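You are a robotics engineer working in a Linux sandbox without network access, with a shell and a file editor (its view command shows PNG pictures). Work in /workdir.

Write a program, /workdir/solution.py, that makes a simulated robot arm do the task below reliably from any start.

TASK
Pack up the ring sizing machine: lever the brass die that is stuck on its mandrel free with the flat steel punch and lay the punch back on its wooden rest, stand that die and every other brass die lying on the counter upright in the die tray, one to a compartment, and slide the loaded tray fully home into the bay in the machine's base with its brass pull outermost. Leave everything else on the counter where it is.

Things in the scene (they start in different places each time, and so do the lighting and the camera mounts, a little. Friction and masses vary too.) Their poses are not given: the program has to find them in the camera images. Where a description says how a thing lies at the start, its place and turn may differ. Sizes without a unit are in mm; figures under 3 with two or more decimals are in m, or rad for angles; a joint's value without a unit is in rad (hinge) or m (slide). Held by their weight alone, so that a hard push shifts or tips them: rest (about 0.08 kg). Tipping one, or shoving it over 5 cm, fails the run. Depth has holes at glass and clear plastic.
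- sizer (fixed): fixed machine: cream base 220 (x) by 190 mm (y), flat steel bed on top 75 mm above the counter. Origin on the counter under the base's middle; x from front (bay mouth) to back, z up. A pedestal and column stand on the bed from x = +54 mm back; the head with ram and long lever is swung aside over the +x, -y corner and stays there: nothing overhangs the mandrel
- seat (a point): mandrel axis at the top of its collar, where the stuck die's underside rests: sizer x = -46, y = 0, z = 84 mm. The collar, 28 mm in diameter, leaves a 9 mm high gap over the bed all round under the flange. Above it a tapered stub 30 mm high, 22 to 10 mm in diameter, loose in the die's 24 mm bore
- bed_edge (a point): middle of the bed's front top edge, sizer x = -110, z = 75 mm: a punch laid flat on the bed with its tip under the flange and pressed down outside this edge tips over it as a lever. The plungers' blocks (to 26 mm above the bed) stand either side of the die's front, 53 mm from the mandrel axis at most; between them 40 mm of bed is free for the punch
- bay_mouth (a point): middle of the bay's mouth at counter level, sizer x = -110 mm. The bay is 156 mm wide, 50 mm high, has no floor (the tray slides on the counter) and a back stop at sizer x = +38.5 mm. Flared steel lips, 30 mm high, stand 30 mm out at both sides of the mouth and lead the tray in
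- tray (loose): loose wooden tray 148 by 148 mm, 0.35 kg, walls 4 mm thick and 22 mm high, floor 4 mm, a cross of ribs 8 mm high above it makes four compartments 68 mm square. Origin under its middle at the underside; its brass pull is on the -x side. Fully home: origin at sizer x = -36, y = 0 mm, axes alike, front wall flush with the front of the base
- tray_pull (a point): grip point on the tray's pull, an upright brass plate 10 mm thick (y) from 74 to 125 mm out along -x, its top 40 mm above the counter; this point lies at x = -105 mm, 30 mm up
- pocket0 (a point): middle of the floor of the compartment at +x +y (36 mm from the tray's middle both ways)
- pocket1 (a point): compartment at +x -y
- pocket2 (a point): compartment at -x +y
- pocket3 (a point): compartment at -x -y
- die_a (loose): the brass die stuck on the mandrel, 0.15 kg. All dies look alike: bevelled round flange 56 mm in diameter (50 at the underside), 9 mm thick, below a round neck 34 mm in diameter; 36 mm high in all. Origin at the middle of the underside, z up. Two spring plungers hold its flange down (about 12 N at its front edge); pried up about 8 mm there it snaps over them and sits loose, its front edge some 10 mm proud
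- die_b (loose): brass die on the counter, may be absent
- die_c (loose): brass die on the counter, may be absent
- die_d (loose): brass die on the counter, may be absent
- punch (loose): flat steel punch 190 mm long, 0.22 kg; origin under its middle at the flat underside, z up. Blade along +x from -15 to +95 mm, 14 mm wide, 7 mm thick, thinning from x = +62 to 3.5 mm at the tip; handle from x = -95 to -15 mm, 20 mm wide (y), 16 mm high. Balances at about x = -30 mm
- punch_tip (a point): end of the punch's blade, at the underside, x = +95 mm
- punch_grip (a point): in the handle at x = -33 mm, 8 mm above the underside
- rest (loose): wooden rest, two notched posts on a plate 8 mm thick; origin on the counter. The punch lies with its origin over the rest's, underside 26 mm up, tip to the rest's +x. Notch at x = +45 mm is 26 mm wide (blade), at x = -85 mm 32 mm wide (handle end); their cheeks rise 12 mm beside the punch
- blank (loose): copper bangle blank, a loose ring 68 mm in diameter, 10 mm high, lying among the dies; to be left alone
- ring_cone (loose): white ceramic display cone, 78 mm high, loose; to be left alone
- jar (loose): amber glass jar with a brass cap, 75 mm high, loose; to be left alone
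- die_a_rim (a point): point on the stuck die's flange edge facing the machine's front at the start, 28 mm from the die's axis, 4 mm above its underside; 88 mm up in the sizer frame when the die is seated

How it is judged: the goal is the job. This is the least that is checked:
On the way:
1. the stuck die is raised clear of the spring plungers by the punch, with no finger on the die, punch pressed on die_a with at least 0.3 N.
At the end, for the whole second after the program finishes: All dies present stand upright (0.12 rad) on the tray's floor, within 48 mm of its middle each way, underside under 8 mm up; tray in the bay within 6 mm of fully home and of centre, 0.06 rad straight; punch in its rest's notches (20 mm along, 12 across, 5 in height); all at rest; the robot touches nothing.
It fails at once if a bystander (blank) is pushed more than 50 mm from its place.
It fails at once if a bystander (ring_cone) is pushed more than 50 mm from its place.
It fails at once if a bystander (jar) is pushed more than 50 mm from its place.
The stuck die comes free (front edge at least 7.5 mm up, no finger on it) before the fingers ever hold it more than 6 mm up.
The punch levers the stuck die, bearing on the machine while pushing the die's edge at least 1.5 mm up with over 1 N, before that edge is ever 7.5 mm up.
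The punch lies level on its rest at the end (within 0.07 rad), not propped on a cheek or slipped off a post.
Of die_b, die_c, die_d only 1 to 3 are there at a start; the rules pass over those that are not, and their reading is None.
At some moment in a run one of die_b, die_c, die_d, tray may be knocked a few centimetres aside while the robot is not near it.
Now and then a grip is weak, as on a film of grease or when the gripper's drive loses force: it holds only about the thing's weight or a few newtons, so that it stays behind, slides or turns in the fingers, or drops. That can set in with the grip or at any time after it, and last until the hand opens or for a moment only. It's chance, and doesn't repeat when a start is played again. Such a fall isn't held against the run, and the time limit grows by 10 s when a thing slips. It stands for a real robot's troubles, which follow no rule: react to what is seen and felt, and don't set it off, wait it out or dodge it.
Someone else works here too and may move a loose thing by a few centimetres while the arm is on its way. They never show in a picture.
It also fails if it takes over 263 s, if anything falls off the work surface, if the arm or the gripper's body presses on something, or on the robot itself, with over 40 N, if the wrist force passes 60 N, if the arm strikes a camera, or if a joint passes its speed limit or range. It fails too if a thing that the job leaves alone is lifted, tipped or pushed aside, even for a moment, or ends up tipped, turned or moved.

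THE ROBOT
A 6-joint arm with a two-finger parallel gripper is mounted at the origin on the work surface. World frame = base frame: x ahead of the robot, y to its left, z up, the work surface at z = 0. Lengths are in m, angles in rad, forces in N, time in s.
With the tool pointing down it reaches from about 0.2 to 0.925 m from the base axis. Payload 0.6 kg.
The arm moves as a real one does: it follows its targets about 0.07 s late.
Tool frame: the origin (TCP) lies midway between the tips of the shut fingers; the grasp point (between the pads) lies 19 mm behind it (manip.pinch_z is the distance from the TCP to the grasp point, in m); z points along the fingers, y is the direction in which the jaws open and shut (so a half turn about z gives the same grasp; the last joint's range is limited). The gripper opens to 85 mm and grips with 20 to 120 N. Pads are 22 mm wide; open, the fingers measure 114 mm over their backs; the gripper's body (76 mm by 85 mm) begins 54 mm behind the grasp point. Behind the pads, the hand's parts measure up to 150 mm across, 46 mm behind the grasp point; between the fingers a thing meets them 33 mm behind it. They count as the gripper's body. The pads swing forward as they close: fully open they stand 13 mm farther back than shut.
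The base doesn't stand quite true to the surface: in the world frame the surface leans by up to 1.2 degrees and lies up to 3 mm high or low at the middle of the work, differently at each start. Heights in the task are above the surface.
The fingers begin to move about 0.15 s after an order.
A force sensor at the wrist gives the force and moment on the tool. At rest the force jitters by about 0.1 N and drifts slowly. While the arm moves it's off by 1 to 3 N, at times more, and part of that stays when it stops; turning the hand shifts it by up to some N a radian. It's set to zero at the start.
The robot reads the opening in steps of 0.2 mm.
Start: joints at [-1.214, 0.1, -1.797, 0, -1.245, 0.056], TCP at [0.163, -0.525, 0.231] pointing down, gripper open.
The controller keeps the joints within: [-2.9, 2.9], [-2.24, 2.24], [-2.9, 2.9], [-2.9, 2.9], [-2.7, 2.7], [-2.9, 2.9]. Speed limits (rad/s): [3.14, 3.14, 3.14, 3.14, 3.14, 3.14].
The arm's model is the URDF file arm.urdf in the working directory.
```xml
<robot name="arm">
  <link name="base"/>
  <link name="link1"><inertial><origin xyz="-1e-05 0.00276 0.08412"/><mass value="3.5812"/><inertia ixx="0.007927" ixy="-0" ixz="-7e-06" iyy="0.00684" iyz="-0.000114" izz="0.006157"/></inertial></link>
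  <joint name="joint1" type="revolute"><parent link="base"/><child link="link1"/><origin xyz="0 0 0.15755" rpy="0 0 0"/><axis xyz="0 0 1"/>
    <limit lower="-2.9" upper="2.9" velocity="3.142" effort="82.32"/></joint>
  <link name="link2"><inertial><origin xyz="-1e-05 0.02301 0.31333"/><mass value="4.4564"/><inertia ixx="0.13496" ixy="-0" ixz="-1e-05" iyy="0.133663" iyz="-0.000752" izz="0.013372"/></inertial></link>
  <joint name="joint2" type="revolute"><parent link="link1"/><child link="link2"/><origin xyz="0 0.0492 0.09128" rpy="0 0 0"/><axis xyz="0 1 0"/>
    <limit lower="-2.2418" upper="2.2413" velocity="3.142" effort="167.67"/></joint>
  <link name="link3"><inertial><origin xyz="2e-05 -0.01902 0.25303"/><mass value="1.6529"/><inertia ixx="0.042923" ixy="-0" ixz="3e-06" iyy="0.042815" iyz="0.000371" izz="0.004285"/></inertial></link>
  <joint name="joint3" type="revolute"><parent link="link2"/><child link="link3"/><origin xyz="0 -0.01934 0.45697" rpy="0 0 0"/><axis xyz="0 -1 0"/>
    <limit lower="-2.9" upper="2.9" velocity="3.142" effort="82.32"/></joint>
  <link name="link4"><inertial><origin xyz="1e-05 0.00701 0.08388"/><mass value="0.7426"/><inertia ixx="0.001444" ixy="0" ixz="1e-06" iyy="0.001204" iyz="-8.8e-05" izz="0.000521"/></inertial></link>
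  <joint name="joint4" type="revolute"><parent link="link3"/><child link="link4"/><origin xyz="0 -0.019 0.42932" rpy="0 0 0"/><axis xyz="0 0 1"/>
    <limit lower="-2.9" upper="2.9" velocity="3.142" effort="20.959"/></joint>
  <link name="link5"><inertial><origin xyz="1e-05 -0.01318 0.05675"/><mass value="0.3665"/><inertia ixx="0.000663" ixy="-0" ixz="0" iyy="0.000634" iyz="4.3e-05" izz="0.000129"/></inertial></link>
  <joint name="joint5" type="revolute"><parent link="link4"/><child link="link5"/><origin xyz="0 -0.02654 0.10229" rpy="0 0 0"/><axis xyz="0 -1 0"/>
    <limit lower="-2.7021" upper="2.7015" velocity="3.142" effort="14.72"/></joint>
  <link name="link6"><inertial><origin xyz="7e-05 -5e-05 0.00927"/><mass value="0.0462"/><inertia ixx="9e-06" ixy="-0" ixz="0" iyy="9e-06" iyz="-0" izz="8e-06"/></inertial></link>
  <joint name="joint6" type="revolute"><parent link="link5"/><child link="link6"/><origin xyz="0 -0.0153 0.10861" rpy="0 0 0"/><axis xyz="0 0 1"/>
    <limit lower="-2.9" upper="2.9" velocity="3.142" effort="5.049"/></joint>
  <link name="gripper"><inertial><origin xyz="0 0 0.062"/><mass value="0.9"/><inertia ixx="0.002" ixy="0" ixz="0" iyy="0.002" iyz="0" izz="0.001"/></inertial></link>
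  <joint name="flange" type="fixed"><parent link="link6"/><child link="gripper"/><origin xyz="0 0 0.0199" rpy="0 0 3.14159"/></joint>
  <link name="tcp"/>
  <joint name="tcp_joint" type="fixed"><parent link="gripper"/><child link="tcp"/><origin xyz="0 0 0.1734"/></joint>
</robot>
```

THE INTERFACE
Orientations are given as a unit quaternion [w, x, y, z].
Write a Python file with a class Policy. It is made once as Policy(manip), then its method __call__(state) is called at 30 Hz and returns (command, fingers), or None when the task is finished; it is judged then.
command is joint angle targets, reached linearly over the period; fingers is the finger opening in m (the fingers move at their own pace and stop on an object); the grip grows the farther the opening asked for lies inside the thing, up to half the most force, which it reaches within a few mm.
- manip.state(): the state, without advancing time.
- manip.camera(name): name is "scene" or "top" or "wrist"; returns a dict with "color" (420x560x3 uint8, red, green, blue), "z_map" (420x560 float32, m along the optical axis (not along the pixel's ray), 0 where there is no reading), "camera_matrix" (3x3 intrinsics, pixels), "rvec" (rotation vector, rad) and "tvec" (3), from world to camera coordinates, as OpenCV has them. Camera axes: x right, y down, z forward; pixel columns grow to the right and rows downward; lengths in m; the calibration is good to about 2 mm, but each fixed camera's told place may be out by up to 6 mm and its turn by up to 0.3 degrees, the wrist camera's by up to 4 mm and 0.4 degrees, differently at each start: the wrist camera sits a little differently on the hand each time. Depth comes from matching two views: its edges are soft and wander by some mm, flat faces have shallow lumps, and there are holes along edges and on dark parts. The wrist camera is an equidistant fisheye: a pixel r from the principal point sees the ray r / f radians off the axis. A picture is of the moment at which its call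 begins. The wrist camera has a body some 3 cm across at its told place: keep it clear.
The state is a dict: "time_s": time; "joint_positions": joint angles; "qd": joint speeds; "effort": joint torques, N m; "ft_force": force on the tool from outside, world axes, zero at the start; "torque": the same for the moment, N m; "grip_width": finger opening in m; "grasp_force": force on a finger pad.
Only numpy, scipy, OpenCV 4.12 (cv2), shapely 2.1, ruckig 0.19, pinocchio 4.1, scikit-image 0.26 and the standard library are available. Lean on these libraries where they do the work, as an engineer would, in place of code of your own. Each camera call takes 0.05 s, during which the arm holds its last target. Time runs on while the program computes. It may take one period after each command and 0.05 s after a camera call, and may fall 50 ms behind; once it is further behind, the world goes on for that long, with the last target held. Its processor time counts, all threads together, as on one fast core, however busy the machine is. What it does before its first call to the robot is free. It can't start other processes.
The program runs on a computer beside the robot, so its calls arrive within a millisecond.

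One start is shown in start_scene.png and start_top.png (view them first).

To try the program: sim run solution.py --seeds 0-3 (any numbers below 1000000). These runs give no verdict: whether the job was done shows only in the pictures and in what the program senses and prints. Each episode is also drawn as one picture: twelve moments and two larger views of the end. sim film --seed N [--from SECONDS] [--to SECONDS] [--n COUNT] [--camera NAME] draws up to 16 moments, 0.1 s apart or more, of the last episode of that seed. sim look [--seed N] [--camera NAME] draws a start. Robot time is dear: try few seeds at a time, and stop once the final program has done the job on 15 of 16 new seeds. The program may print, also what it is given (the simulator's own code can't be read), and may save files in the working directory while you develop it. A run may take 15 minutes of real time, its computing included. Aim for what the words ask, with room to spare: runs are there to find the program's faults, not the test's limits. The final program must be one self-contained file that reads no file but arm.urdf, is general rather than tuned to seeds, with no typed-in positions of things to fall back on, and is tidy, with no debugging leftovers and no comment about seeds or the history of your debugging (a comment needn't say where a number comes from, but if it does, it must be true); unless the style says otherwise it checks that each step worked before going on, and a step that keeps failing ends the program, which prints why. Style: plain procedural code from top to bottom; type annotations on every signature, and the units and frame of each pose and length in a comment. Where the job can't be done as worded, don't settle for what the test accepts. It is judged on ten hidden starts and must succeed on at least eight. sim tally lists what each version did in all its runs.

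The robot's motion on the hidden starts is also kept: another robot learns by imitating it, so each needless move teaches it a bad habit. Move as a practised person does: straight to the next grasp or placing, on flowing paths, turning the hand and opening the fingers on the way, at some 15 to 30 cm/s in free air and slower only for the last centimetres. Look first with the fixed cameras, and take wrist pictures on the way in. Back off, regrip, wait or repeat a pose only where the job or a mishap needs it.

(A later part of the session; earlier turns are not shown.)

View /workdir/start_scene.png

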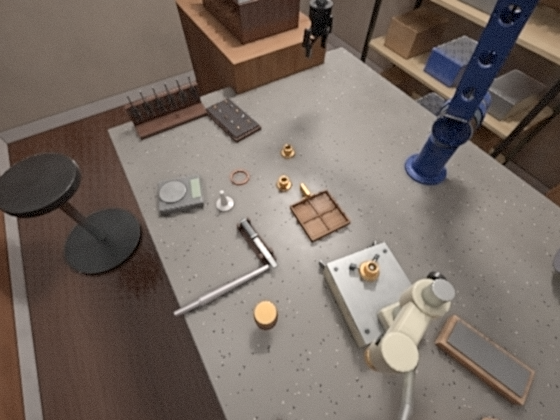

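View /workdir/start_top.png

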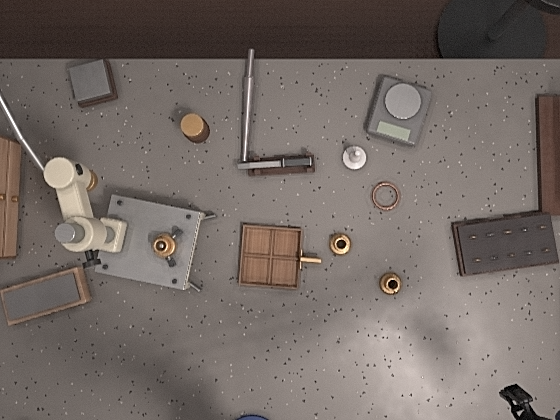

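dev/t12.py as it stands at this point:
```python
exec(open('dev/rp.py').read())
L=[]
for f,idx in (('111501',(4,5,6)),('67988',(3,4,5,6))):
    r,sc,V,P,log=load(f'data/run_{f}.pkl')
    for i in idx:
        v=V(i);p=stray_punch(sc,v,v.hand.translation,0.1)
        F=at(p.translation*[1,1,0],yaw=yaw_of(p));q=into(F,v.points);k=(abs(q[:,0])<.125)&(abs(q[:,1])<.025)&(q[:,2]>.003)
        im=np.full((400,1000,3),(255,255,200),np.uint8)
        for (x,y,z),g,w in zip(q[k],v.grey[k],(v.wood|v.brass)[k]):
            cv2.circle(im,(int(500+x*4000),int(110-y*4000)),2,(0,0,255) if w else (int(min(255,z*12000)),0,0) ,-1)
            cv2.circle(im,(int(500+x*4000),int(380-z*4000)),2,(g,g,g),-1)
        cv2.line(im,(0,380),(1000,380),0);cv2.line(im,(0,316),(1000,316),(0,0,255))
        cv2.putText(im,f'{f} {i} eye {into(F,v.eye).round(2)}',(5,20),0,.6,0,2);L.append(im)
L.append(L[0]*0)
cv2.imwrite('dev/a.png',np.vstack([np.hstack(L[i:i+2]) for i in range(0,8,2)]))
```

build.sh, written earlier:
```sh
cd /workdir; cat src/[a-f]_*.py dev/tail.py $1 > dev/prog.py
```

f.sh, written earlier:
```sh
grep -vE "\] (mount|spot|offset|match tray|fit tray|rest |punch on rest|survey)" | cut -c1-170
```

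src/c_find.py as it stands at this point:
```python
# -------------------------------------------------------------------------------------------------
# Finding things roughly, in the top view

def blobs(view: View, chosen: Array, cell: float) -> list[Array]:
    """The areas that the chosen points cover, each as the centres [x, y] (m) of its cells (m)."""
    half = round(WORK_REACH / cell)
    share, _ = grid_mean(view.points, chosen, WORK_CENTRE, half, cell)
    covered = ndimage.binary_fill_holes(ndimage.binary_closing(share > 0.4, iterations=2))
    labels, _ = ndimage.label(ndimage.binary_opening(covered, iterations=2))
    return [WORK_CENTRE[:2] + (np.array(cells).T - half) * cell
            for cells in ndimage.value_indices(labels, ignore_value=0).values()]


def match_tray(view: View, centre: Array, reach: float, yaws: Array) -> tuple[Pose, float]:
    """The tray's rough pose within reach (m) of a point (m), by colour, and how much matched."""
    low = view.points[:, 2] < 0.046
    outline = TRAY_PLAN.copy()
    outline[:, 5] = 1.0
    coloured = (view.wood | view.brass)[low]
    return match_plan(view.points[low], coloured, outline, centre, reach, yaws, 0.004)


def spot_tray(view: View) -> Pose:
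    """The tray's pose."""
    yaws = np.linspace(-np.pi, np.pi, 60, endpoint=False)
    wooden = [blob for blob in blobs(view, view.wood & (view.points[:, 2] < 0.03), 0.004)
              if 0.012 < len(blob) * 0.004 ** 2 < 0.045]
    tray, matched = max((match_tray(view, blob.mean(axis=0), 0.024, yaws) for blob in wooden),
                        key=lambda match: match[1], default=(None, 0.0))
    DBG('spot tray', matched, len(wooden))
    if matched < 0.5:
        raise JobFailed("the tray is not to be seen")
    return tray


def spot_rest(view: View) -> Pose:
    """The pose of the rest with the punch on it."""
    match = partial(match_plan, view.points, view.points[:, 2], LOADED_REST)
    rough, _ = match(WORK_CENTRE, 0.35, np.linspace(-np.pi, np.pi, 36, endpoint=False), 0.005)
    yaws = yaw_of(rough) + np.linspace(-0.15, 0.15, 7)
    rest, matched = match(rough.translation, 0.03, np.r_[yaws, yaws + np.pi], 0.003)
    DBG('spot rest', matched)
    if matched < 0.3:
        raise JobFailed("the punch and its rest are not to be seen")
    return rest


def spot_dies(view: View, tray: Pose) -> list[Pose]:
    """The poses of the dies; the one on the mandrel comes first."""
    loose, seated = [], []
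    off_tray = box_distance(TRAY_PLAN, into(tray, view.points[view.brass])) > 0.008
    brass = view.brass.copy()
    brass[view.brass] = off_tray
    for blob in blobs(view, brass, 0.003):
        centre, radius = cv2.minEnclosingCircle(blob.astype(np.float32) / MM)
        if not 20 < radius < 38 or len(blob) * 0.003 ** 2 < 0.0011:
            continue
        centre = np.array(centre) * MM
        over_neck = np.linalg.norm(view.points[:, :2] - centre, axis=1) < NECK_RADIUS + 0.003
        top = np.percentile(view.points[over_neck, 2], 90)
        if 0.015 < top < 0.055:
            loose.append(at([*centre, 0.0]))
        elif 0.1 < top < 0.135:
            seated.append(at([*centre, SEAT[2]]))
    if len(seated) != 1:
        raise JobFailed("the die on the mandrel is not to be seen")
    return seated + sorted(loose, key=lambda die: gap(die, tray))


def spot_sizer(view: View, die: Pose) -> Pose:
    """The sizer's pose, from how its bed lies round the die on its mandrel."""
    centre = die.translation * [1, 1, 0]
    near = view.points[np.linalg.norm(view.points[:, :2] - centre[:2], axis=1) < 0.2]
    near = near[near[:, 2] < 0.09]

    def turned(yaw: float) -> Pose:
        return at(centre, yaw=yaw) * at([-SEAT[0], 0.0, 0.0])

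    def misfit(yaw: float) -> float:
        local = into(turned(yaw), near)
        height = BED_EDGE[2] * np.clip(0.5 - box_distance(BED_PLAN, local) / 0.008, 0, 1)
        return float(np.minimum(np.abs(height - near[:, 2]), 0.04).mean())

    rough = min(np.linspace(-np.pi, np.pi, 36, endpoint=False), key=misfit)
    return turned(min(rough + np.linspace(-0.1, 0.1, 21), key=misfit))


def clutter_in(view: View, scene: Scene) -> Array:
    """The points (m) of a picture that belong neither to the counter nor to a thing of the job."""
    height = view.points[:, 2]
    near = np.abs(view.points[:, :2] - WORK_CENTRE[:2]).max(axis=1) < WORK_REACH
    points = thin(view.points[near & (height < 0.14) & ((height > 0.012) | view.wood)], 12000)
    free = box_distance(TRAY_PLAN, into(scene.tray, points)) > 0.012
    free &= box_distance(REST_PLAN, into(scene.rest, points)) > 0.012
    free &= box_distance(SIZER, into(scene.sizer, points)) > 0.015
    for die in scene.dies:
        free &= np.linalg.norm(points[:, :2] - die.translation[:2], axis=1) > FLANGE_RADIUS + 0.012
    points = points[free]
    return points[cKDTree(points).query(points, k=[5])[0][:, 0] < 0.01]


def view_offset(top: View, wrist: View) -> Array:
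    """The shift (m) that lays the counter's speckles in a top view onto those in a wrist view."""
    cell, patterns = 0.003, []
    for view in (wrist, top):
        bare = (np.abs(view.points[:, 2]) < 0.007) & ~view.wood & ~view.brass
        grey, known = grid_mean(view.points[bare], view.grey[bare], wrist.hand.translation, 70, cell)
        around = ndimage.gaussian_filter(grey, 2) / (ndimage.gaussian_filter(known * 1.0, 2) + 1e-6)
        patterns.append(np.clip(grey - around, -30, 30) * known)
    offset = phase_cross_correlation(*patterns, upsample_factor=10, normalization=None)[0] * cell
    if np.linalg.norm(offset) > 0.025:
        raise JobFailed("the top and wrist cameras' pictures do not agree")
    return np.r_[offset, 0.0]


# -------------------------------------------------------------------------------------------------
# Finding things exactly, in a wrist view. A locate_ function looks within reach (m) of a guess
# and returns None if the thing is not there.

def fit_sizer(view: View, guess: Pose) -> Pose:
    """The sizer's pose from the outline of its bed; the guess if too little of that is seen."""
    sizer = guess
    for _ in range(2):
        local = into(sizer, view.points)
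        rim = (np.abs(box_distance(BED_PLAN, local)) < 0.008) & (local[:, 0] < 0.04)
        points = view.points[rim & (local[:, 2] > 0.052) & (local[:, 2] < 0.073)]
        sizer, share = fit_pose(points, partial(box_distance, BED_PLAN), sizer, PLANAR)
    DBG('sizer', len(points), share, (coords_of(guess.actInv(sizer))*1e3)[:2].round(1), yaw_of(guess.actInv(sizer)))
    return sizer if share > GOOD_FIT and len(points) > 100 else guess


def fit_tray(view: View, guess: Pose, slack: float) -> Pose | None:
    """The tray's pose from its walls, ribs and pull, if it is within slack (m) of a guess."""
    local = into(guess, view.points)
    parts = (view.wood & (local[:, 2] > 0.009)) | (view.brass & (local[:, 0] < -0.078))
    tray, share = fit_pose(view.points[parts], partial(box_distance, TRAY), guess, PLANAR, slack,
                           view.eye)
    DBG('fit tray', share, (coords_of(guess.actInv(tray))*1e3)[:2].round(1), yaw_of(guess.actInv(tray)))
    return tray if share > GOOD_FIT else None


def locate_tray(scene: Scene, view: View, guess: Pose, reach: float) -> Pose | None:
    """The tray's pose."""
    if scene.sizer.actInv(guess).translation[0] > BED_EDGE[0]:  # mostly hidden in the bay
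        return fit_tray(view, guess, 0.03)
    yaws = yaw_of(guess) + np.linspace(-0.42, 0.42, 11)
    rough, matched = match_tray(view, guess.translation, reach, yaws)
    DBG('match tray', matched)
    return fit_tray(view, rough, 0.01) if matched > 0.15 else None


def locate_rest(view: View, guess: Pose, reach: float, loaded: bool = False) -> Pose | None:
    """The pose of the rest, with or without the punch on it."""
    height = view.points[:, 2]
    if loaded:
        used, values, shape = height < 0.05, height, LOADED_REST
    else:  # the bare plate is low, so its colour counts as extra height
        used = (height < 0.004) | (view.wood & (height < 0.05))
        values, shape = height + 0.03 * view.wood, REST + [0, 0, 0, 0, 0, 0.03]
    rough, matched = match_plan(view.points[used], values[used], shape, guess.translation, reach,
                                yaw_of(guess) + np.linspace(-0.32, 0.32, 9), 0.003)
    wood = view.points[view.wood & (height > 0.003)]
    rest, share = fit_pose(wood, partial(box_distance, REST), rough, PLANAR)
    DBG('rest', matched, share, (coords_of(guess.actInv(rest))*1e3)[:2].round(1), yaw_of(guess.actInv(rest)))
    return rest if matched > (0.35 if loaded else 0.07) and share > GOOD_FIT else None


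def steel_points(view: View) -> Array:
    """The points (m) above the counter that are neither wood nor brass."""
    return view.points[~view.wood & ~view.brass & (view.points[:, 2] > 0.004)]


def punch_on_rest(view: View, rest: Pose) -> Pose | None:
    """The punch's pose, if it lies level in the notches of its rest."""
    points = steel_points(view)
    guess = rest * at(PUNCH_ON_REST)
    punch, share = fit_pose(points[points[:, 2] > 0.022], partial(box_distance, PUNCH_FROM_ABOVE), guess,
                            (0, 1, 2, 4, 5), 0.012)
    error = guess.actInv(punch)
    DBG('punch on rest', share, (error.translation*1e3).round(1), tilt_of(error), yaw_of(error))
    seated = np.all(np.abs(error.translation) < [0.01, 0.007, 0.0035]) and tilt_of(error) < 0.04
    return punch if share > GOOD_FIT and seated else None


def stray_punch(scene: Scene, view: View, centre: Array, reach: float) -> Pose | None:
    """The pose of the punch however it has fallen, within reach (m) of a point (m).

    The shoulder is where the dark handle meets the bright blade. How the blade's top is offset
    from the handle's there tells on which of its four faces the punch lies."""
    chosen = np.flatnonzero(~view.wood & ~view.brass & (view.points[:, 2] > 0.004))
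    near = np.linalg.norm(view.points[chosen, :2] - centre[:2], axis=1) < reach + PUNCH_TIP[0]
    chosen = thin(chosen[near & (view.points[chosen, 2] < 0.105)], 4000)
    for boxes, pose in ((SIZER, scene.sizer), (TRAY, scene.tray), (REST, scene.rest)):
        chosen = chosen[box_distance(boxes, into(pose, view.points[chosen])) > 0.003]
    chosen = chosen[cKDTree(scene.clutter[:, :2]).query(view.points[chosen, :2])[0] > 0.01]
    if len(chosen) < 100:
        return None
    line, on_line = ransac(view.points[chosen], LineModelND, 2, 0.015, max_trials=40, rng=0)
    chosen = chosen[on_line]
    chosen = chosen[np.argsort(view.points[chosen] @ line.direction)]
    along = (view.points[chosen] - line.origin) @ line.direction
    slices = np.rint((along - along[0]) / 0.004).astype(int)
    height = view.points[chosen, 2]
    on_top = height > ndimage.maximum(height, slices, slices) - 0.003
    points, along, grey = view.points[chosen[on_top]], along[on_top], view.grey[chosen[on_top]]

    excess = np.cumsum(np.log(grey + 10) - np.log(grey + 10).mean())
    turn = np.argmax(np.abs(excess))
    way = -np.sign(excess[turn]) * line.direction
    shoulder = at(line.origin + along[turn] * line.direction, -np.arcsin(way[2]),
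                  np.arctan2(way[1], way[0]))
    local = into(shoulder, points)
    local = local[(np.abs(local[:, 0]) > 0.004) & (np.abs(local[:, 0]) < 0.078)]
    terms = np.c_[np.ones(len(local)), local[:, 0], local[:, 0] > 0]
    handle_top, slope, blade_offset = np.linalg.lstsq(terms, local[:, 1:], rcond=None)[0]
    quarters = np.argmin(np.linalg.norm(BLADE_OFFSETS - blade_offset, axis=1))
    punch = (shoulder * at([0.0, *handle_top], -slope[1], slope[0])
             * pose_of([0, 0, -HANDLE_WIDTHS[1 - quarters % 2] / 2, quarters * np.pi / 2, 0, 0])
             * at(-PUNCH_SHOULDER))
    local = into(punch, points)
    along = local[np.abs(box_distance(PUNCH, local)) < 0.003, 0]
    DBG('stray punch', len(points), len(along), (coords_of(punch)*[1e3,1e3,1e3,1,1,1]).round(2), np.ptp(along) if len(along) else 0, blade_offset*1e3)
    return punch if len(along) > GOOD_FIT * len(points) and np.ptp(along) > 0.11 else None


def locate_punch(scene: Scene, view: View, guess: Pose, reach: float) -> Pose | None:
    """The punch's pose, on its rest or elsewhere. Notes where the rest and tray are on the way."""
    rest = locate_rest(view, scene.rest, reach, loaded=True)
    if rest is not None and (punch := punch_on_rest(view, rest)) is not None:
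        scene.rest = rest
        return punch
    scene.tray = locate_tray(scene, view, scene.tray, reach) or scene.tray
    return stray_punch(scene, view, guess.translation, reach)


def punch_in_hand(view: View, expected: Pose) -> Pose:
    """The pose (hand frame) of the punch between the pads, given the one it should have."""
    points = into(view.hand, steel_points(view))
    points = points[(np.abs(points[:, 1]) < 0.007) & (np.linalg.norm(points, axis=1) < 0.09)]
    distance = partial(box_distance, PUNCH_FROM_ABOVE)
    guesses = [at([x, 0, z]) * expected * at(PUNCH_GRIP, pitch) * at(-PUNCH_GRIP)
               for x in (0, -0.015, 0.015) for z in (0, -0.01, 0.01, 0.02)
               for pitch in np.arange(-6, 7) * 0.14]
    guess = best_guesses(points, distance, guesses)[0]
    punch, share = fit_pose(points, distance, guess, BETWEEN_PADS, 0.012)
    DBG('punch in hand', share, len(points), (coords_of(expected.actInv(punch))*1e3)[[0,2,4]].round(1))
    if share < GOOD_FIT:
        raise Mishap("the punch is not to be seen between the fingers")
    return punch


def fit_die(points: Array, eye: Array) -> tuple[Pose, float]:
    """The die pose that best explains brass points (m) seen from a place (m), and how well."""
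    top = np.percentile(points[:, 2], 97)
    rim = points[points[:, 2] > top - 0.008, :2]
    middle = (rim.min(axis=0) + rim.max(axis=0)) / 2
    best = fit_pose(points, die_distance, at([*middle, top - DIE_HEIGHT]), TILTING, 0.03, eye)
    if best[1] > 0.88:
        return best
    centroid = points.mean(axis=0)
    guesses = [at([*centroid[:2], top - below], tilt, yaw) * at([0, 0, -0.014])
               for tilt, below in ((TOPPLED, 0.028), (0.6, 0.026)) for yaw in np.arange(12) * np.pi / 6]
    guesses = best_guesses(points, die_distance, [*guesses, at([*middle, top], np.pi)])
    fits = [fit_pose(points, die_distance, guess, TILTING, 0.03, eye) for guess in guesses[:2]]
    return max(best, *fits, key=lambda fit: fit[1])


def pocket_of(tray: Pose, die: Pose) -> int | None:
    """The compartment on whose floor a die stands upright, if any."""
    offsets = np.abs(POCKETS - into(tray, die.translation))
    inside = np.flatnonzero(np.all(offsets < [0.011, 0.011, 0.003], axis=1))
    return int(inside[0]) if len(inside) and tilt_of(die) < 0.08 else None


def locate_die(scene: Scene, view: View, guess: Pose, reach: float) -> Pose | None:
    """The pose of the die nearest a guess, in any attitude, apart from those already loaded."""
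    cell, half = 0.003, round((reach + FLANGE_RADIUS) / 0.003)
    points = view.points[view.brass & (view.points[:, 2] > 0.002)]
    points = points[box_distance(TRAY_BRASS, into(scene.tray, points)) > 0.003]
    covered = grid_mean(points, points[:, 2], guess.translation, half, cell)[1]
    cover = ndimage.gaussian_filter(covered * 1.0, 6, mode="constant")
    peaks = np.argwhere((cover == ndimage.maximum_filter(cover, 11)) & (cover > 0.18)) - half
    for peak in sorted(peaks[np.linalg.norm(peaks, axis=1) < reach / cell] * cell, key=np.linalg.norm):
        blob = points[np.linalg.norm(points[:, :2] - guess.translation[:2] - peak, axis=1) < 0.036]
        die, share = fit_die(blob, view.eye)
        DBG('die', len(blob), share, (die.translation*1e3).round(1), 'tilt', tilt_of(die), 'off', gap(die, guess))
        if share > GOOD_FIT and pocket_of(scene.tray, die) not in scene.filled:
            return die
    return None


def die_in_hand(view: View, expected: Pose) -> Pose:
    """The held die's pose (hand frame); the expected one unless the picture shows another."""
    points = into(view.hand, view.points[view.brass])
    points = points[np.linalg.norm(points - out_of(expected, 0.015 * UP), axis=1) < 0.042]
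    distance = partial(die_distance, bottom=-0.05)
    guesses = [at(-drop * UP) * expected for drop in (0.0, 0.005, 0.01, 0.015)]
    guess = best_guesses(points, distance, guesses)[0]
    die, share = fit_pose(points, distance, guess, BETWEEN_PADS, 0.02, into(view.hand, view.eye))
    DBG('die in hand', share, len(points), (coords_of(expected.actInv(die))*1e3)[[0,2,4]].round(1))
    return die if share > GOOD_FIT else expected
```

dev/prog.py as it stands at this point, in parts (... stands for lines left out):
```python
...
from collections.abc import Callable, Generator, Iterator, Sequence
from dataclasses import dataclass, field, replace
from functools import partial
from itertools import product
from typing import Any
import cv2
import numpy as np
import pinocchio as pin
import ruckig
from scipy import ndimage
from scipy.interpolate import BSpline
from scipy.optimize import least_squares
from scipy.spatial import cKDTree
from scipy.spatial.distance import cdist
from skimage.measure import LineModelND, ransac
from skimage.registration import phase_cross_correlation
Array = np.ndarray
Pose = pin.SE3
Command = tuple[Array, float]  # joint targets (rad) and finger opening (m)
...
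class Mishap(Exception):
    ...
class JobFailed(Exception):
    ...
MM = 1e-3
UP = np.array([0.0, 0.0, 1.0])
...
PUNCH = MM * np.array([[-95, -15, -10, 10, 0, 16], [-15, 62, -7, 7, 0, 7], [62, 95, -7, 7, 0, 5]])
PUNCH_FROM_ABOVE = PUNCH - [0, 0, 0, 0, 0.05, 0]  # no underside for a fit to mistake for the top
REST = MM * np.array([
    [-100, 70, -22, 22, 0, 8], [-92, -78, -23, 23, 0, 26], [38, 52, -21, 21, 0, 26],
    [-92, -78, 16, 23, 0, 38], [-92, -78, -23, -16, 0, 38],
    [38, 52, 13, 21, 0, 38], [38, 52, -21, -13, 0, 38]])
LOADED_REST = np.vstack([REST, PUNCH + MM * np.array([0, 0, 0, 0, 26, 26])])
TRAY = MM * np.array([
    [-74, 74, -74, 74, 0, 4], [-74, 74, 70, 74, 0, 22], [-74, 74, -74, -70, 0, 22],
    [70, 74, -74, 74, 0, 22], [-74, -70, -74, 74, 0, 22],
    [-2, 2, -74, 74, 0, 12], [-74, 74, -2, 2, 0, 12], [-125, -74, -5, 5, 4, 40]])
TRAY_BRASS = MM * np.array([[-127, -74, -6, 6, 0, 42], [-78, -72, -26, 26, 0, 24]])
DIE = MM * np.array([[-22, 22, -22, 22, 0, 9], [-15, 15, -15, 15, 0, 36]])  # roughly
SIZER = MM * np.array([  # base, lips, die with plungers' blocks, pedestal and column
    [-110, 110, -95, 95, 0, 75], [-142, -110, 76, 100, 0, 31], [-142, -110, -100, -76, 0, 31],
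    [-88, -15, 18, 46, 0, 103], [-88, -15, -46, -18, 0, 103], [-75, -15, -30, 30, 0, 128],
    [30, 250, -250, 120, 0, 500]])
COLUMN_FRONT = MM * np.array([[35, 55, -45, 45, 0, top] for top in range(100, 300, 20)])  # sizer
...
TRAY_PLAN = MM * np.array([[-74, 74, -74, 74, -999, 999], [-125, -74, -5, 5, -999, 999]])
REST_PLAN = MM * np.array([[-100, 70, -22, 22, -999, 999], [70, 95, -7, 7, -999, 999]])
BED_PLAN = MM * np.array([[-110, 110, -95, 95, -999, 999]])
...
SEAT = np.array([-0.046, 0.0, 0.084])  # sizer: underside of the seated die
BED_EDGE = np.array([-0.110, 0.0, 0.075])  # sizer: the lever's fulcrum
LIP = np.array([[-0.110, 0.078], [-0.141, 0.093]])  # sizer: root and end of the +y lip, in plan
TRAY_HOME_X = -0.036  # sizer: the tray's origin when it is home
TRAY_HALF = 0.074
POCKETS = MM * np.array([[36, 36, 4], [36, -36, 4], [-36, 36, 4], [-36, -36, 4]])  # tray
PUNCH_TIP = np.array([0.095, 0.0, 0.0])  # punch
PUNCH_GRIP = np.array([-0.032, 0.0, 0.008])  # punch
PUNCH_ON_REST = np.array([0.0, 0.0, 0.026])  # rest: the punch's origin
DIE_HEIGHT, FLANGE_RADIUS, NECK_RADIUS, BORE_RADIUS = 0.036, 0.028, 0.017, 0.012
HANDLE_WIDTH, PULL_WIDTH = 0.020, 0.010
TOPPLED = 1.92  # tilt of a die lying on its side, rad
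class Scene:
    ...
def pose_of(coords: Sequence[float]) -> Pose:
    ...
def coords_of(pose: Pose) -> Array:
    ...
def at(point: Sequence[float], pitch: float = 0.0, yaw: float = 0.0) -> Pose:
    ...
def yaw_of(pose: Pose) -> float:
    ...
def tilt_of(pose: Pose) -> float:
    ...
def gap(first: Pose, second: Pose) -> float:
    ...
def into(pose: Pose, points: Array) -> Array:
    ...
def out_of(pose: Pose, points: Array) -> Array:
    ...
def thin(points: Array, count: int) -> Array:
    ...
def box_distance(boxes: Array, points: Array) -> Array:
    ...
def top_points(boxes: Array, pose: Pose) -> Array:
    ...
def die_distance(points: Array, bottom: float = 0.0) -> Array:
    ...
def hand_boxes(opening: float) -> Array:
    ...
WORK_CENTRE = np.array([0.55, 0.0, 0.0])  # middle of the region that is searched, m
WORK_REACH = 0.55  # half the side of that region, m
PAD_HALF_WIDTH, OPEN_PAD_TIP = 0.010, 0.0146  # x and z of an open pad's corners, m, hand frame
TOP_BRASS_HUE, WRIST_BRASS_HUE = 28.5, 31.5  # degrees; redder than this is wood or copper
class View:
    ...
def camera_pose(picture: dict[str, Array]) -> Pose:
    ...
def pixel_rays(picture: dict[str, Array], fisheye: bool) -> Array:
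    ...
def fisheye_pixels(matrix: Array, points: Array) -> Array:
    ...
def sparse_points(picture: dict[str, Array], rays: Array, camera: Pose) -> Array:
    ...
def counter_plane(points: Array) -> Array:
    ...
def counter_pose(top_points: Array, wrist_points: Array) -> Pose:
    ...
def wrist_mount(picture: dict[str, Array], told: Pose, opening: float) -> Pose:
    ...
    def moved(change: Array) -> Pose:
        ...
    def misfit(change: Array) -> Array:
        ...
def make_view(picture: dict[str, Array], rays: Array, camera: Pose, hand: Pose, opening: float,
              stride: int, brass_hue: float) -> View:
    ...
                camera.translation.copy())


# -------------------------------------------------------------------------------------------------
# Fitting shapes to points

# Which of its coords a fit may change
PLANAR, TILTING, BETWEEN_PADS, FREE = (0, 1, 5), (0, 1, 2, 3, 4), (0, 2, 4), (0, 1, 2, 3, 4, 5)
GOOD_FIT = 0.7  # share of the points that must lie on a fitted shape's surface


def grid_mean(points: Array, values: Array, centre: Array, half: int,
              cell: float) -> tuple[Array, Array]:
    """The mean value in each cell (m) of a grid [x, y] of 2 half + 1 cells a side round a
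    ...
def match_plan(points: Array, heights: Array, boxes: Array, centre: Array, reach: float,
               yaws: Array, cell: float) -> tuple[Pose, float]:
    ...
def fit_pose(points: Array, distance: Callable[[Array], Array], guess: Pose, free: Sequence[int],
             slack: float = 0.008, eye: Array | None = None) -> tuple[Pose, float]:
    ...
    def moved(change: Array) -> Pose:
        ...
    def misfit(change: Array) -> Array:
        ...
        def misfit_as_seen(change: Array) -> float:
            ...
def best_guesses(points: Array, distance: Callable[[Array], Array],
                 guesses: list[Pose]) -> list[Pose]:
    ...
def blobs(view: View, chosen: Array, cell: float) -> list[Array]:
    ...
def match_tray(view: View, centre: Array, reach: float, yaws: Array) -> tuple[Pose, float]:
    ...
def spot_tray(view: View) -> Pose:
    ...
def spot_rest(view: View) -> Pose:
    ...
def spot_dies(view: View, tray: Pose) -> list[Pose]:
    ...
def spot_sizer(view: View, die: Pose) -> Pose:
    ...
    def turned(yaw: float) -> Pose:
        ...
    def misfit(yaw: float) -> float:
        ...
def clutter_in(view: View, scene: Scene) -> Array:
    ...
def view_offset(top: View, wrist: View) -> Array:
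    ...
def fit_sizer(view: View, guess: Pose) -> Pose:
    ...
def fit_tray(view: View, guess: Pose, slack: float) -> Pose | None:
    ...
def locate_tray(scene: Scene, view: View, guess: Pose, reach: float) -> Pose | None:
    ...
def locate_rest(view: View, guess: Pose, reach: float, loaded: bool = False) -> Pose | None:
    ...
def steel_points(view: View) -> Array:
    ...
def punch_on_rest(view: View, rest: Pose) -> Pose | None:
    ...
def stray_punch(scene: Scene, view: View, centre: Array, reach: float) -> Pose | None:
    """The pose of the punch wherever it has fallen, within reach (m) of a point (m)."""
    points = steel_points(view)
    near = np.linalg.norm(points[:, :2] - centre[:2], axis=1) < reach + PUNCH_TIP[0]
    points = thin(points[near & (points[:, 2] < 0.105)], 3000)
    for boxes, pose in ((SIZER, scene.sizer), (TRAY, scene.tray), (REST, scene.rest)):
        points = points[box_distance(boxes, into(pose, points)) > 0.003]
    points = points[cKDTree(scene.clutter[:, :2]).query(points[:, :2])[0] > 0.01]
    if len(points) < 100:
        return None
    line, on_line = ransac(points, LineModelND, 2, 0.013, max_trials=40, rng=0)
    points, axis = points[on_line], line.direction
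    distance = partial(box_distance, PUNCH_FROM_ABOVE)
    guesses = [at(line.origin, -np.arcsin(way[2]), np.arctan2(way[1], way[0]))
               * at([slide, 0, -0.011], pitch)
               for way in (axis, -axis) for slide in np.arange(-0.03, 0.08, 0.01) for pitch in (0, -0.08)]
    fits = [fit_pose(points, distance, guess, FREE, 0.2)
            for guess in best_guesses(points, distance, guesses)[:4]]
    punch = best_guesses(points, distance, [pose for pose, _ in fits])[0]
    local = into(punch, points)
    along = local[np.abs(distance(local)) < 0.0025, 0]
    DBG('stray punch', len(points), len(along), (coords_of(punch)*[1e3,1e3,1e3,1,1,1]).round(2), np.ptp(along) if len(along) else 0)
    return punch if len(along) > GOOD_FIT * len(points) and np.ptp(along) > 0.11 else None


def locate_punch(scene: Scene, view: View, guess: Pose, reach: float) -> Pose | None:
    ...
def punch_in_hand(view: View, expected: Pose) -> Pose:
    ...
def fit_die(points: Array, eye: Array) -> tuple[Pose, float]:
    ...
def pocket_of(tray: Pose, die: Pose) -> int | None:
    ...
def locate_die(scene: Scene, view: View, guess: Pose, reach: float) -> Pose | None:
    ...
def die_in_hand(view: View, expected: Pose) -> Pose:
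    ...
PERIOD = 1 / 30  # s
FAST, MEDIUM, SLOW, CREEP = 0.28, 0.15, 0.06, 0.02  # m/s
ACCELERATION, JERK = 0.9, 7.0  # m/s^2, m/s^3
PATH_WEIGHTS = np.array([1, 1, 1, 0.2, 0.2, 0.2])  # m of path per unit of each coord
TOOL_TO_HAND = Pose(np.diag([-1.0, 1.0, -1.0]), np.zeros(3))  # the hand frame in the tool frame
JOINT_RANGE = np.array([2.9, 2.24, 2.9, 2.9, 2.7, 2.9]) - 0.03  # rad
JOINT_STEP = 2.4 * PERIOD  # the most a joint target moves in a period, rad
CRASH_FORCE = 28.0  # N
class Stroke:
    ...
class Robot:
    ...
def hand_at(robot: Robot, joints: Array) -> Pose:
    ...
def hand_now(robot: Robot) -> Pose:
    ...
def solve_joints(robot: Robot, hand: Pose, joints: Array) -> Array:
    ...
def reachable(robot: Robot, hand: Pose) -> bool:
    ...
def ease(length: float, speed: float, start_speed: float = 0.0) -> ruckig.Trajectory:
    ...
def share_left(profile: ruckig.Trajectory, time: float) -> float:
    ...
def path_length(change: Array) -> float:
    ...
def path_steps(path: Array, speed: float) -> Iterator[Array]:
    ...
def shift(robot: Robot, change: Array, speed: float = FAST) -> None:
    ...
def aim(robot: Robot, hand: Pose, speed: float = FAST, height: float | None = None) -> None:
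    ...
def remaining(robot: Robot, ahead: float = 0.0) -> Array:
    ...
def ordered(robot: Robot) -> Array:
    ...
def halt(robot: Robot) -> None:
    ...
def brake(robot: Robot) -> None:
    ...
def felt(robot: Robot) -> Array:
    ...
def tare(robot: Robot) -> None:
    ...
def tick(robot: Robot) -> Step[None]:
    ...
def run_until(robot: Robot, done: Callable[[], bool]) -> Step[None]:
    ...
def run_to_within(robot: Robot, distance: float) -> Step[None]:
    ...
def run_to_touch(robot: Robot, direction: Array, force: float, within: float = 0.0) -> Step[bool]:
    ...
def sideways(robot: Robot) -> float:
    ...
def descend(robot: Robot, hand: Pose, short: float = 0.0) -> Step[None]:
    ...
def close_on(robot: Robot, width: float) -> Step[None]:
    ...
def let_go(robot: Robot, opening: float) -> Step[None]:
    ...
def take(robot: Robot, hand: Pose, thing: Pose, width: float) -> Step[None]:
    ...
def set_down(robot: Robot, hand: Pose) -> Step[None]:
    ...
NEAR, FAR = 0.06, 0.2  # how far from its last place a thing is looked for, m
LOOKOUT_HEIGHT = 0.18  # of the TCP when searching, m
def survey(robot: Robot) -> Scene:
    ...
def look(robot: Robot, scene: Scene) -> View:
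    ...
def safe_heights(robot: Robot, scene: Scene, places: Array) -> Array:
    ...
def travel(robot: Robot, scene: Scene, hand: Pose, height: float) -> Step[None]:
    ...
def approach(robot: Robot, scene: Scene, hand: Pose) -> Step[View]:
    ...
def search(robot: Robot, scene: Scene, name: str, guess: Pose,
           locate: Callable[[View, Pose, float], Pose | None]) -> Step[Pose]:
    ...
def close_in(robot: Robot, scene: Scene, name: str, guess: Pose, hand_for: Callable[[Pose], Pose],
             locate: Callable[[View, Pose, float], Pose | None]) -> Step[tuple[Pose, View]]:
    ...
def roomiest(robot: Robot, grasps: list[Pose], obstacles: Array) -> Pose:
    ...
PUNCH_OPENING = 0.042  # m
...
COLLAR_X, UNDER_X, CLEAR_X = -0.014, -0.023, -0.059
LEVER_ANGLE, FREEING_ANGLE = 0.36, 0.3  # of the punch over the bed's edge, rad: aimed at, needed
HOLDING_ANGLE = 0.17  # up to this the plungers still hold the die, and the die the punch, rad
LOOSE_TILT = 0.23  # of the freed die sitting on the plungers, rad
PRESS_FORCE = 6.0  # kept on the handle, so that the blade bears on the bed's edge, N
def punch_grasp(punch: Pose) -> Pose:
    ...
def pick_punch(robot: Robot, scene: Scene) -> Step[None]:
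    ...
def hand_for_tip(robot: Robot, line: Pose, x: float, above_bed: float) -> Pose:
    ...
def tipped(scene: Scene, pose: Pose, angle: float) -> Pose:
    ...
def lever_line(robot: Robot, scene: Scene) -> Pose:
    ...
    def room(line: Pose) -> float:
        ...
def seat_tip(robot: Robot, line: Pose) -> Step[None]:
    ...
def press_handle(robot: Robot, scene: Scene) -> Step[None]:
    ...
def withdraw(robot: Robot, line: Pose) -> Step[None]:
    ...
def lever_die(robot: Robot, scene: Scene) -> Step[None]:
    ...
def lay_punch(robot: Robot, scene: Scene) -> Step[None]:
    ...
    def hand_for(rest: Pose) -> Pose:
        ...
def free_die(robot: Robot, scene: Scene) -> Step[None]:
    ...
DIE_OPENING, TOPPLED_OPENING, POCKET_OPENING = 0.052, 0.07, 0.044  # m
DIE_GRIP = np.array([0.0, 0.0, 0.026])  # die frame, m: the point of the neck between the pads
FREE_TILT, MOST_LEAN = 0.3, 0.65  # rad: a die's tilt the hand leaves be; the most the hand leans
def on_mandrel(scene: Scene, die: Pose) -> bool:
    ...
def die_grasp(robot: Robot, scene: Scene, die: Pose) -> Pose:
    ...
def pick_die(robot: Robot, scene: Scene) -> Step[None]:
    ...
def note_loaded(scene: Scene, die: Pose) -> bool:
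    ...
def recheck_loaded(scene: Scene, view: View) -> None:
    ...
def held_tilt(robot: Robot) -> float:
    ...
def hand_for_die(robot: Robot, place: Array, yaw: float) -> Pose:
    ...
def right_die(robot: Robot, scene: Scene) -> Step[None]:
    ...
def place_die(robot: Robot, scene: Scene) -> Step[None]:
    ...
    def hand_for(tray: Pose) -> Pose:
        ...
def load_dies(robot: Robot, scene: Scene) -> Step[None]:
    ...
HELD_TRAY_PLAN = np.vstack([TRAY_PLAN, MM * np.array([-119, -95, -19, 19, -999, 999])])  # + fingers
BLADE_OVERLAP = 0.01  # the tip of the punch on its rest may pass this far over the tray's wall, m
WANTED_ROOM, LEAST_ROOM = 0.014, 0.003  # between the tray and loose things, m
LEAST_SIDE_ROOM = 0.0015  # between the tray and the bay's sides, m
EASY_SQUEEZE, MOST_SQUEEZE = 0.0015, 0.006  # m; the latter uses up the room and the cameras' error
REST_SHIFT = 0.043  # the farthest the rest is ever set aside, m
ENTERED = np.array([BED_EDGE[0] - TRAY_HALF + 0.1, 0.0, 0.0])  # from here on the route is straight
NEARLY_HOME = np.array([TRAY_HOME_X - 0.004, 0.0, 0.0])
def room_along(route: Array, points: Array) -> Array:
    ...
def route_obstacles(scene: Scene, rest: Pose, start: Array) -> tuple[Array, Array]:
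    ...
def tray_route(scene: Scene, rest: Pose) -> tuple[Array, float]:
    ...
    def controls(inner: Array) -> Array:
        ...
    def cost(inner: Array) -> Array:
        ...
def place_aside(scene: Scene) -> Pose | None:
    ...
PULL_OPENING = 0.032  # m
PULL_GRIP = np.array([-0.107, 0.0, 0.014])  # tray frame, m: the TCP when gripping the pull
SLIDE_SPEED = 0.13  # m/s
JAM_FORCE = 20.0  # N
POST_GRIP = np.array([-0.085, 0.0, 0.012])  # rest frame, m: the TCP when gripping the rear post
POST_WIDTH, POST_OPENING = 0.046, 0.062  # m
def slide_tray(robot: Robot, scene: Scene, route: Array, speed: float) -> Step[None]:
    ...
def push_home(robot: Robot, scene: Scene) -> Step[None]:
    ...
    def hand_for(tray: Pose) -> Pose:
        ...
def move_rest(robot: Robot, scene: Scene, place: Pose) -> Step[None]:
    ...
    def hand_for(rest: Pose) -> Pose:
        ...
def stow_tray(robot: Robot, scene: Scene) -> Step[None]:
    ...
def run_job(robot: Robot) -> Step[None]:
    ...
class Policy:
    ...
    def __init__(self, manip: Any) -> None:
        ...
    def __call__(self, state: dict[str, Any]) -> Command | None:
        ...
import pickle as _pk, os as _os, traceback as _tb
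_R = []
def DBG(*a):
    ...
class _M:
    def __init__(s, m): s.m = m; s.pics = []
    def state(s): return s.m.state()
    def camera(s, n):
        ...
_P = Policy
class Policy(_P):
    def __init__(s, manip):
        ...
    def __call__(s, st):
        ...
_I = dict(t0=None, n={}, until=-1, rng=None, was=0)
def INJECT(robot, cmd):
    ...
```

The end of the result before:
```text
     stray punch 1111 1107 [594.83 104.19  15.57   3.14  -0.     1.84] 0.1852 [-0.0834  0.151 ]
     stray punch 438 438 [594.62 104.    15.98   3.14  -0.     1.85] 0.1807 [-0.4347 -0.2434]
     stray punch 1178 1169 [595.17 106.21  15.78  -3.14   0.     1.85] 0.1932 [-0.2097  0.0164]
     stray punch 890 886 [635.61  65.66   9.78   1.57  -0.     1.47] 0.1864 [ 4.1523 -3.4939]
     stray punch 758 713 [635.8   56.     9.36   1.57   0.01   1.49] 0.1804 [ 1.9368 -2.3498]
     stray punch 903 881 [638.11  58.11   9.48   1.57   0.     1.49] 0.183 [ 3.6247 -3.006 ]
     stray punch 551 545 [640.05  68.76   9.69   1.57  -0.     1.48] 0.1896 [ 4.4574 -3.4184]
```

```bash
cd /workdir && python - <<'E'
exec(open('dev/ed.py').read())
sub('c','(np.abs(local[:, 0]) > 0.004) & (np.abs(local[:, 0]) < 0.078)','(np.abs(local[:, 0]) > 0.012) & (np.abs(local[:, 0]) < 0.078)')
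sub('c','''    local = into(punch, points)
    along = local[np.abs(box_distance(PUNCH, local)) < 0.003, 0]
    DBG('stray punch', len(points), len(along), (coords_of(punch)*[1e3,1e3,1e3,1,1,1]).round(2), np.ptp(along) if len(along) else 0, blade_offset*1e3)
    return punch if len(along) > GOOD_FIT * len(points) and np.ptp(along) > 0.11 else None
''','''    punch, share = fit_pose(points, partial(box_distance, PUNCH), punch, ALONG, 0.2)
    DBG('stray punch', len(points), share, (coords_of(punch)*[1e3,1e3,1e3,1,1,1]).round(2), np.ptp(along), blade_offset*1e3)
    return punch if share > GOOD_FIT and np.ptp(along) > 0.11 else None
''')
sub('b','''PLANAR, TILTING, BETWEEN_PADS, FREE = (0, 1, 5), (0, 1, 2, 3, 4), (0, 2, 4), (0, 1, 2, 3, 4, 5)''','''PLANAR, TILTING, BETWEEN_PADS, ALONG = (0, 1, 5), (0, 1, 2, 3, 4), (0, 2, 4), (0,)''')
E
python dev/t12.py | grep stray; sh dev/build.sh dev/i1.py; sim run dev/prog.py --seeds 10-11 | tee dev/last.txt | sh dev/f.sh
```

```text
     stray punch 1111 0.9964 [594.98 103.96  15.56   3.14  -0.     1.83] 0.187 [0.0619 0.1326]
     stray punch 438 1.0 [594.49 104.51  15.86   3.14   0.     1.85] 0.1808 [-0.3717  0.0018]
     stray punch 1178 0.9924 [595.07 106.68  15.74  -3.14   0.     1.85] 0.2243 [-0.1275  0.0425]
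     stray punch 890 0.9944 [635.31  66.16   9.7    1.57  -0.     1.48] 0.1926 [ 3.59   -3.4104]
     stray punch 758 0.9921 [637.36  64.8    9.95   1.57  -0.     1.48] 0.202 [ 3.6312 -3.6126]
     stray punch 903 0.9934 [638.72  64.96   9.51   1.57   0.     1.48] 0.2013 [ 3.9742 -3.1447]
     stray punch 551 0.9891 [639.77  67.15   9.62   1.57  -0.     1.48] 0.2004 [ 4.2557 -3.3357]
seed 10: ran (10.41 s, 0.31 s of it while the program computed)
  peaks (forces smoothed over 0.04 s; joint_speed as a share of its limit): {'wrist_N': 3.58, 'joint_speed': 0.73}
  printed:
    [4.99] INJECT drop at [0.6425 0.0194 0.0859]
    [5.59] punch in hand 0.0 0 [  -4.7   26.5 -840. ]
    punch: the punch is not to be seen between the fingers
    punch: it slipped out of the fingers
    [5.67] stray punch 942 1.0 [595.54 104.06  15.62   3.14  -0.     1.88] 0.1582 [0.2711 0.0409]
    [6.53] stray punch 1114 0.9982 [595.36 105.15  16.13   3.14  -0.     1.9 ] 0.198 [-1.0708 -0.4264]
    the punch lies on its side or back; rolling it over
    stopped: a pose is out of the arm's range
    data/run_111501.pkl
seed 11: ran (47.65 s, 0.62 s of it while the program computed)
  peaks (forces smoothed over 0.04 s; joint_speed as a share of its limit): {'wrist_N': 10.94, 'joint_speed': 0.31}; upsets: ['die_d knocked at 28.4 s']
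  printed:
    [5.17] INJECT drop at [ 0.658  -0.0408  0.0861]
    punch: it slipped out of the fingers
    [6.14] stray punch 1221 0.9951 [619.91  60.23  -0.37  -0.     0.     1.44] 0.1652 [ 0.7009 -8.871 ]
    [6.79] stray punch 1141 0.9956 [621.05  61.34  -0.44  -0.     0.     1.45] 0.1867 [ 0.1097 -8.9226]
    [8.70] punch in hand 0.9988 1738 [-0.   0.5 -1.5]
    [9.98] collar True [-11.2703  -0.0319   1.9669]
    [10.35] bed True [-11.4746  -0.311   -1.7549]
    [12.25] punch in hand 0.9989 1761 [ -0.3   1.1 -10.6]
    [12.25] levered 0.3705 -15.7665 [-1.0071 -1.8582  3.8433]
    [14.47] punch in hand 0.9988 1723 [ 0.  -1.4 10.2]
    [15.48] set down -0.5442
    [18.03] die 1027 0.9396 [607.8 310.2  86.8] tilt 0.2364 off 0.0027
    [18.03] sizer 289 0.9135 [ 1.8 -2.4] -0.0229
    [18.03] loose [ 0.2342 -0.0036  0.9722] [-45.442    0.0948  86.7505]
    [21.32] die in hand 0.9682 1762 [  0.2   0.9 -10.1]
    [22.70] set down -0.9614
    [22.90] die 1731 0.9804 [ 467.9 -140.5    3.4] tilt 0.0158 off 0.0022
    [24.08] die 952 0.9748 [ 539.  -317.     0.1] tilt 0.0095 off 0.0005
    [26.17] die in hand 0.9723 1661 [-0.1 -0.1 -1.6]
    [27.18] set down -0.5525
    [27.38] die 1458 0.9822 [ 539.1 -159.3    3.6] tilt 0.0138 off 0.0018
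    [28.53] die 941 0.9543 [ 398.8 -297.9   -0.1] tilt 0.0067 off 0.0012
    [30.95] die in hand 0.9703 1683 [-0.4 -0.6 -2. ]
    [31.80] set down 1.5493
    [32.00] die 1475 0.9864 [488.8 -70.    3.5] tilt 0.0077 off 0.0014
    [33.45] die 931 0.9785 [ 649.4 -290.5    0.1] tilt 0.0119 off 0.0011
    [35.77] die in hand 0.9704 1620 [-0.1  0.6 -0.1]
    [36.78] set down -0.4908
    [36.98] die 1566 0.9387 [559.  -88.2   3.7] tilt 0.0068 off 0.0017
    [36.98] die 702 0.9487 [488.8 -69.8   3.7] tilt 0.0218 off 0.0012
    [36.98] die 735 0.9361 [ 469.9 -138.4    3.9] tilt 0.0222 off 0.0004
    [36.98] die 777 0.9241 [ 547.7 -151.6    3.8] tilt 0.0213 off 0.0091
    [36.98] route [-0.4783 -0.0127 -0.0073] sides 0.0039 loose 1.0 squeeze 0.0
    [38.98] route [-0.4788 -0.0129 -0.0042] sides 0.0039 loose 1.0 squeeze 0.0
    [39.85] INJECT drop at [ 0.5068 -0.1194  0.0149]
    tray: it turned in the fingers
    [40.45] route [-0.3499 -0.0062 -0.0018] sides 0.0039 loose 1.0 squeeze 0.0
    [42.23] route [-0.352  -0.0056 -0.0034] sides 0.0039 loose 1.0 squeeze 0.0
    [45.43] home True [-11.8212   1.0671   0.1951] [-36.5317  -0.0494  -0.1766]
    [45.63] tray error -0.3665
    done: 4 dies are in the tray and the tray is home
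    data/run_67988.pkl
seed 10 drawn, picture: /workdir/pics/film_53_10.png
seed 11 drawn, picture: /workdir/pics/film_53_11.png
2 run
```

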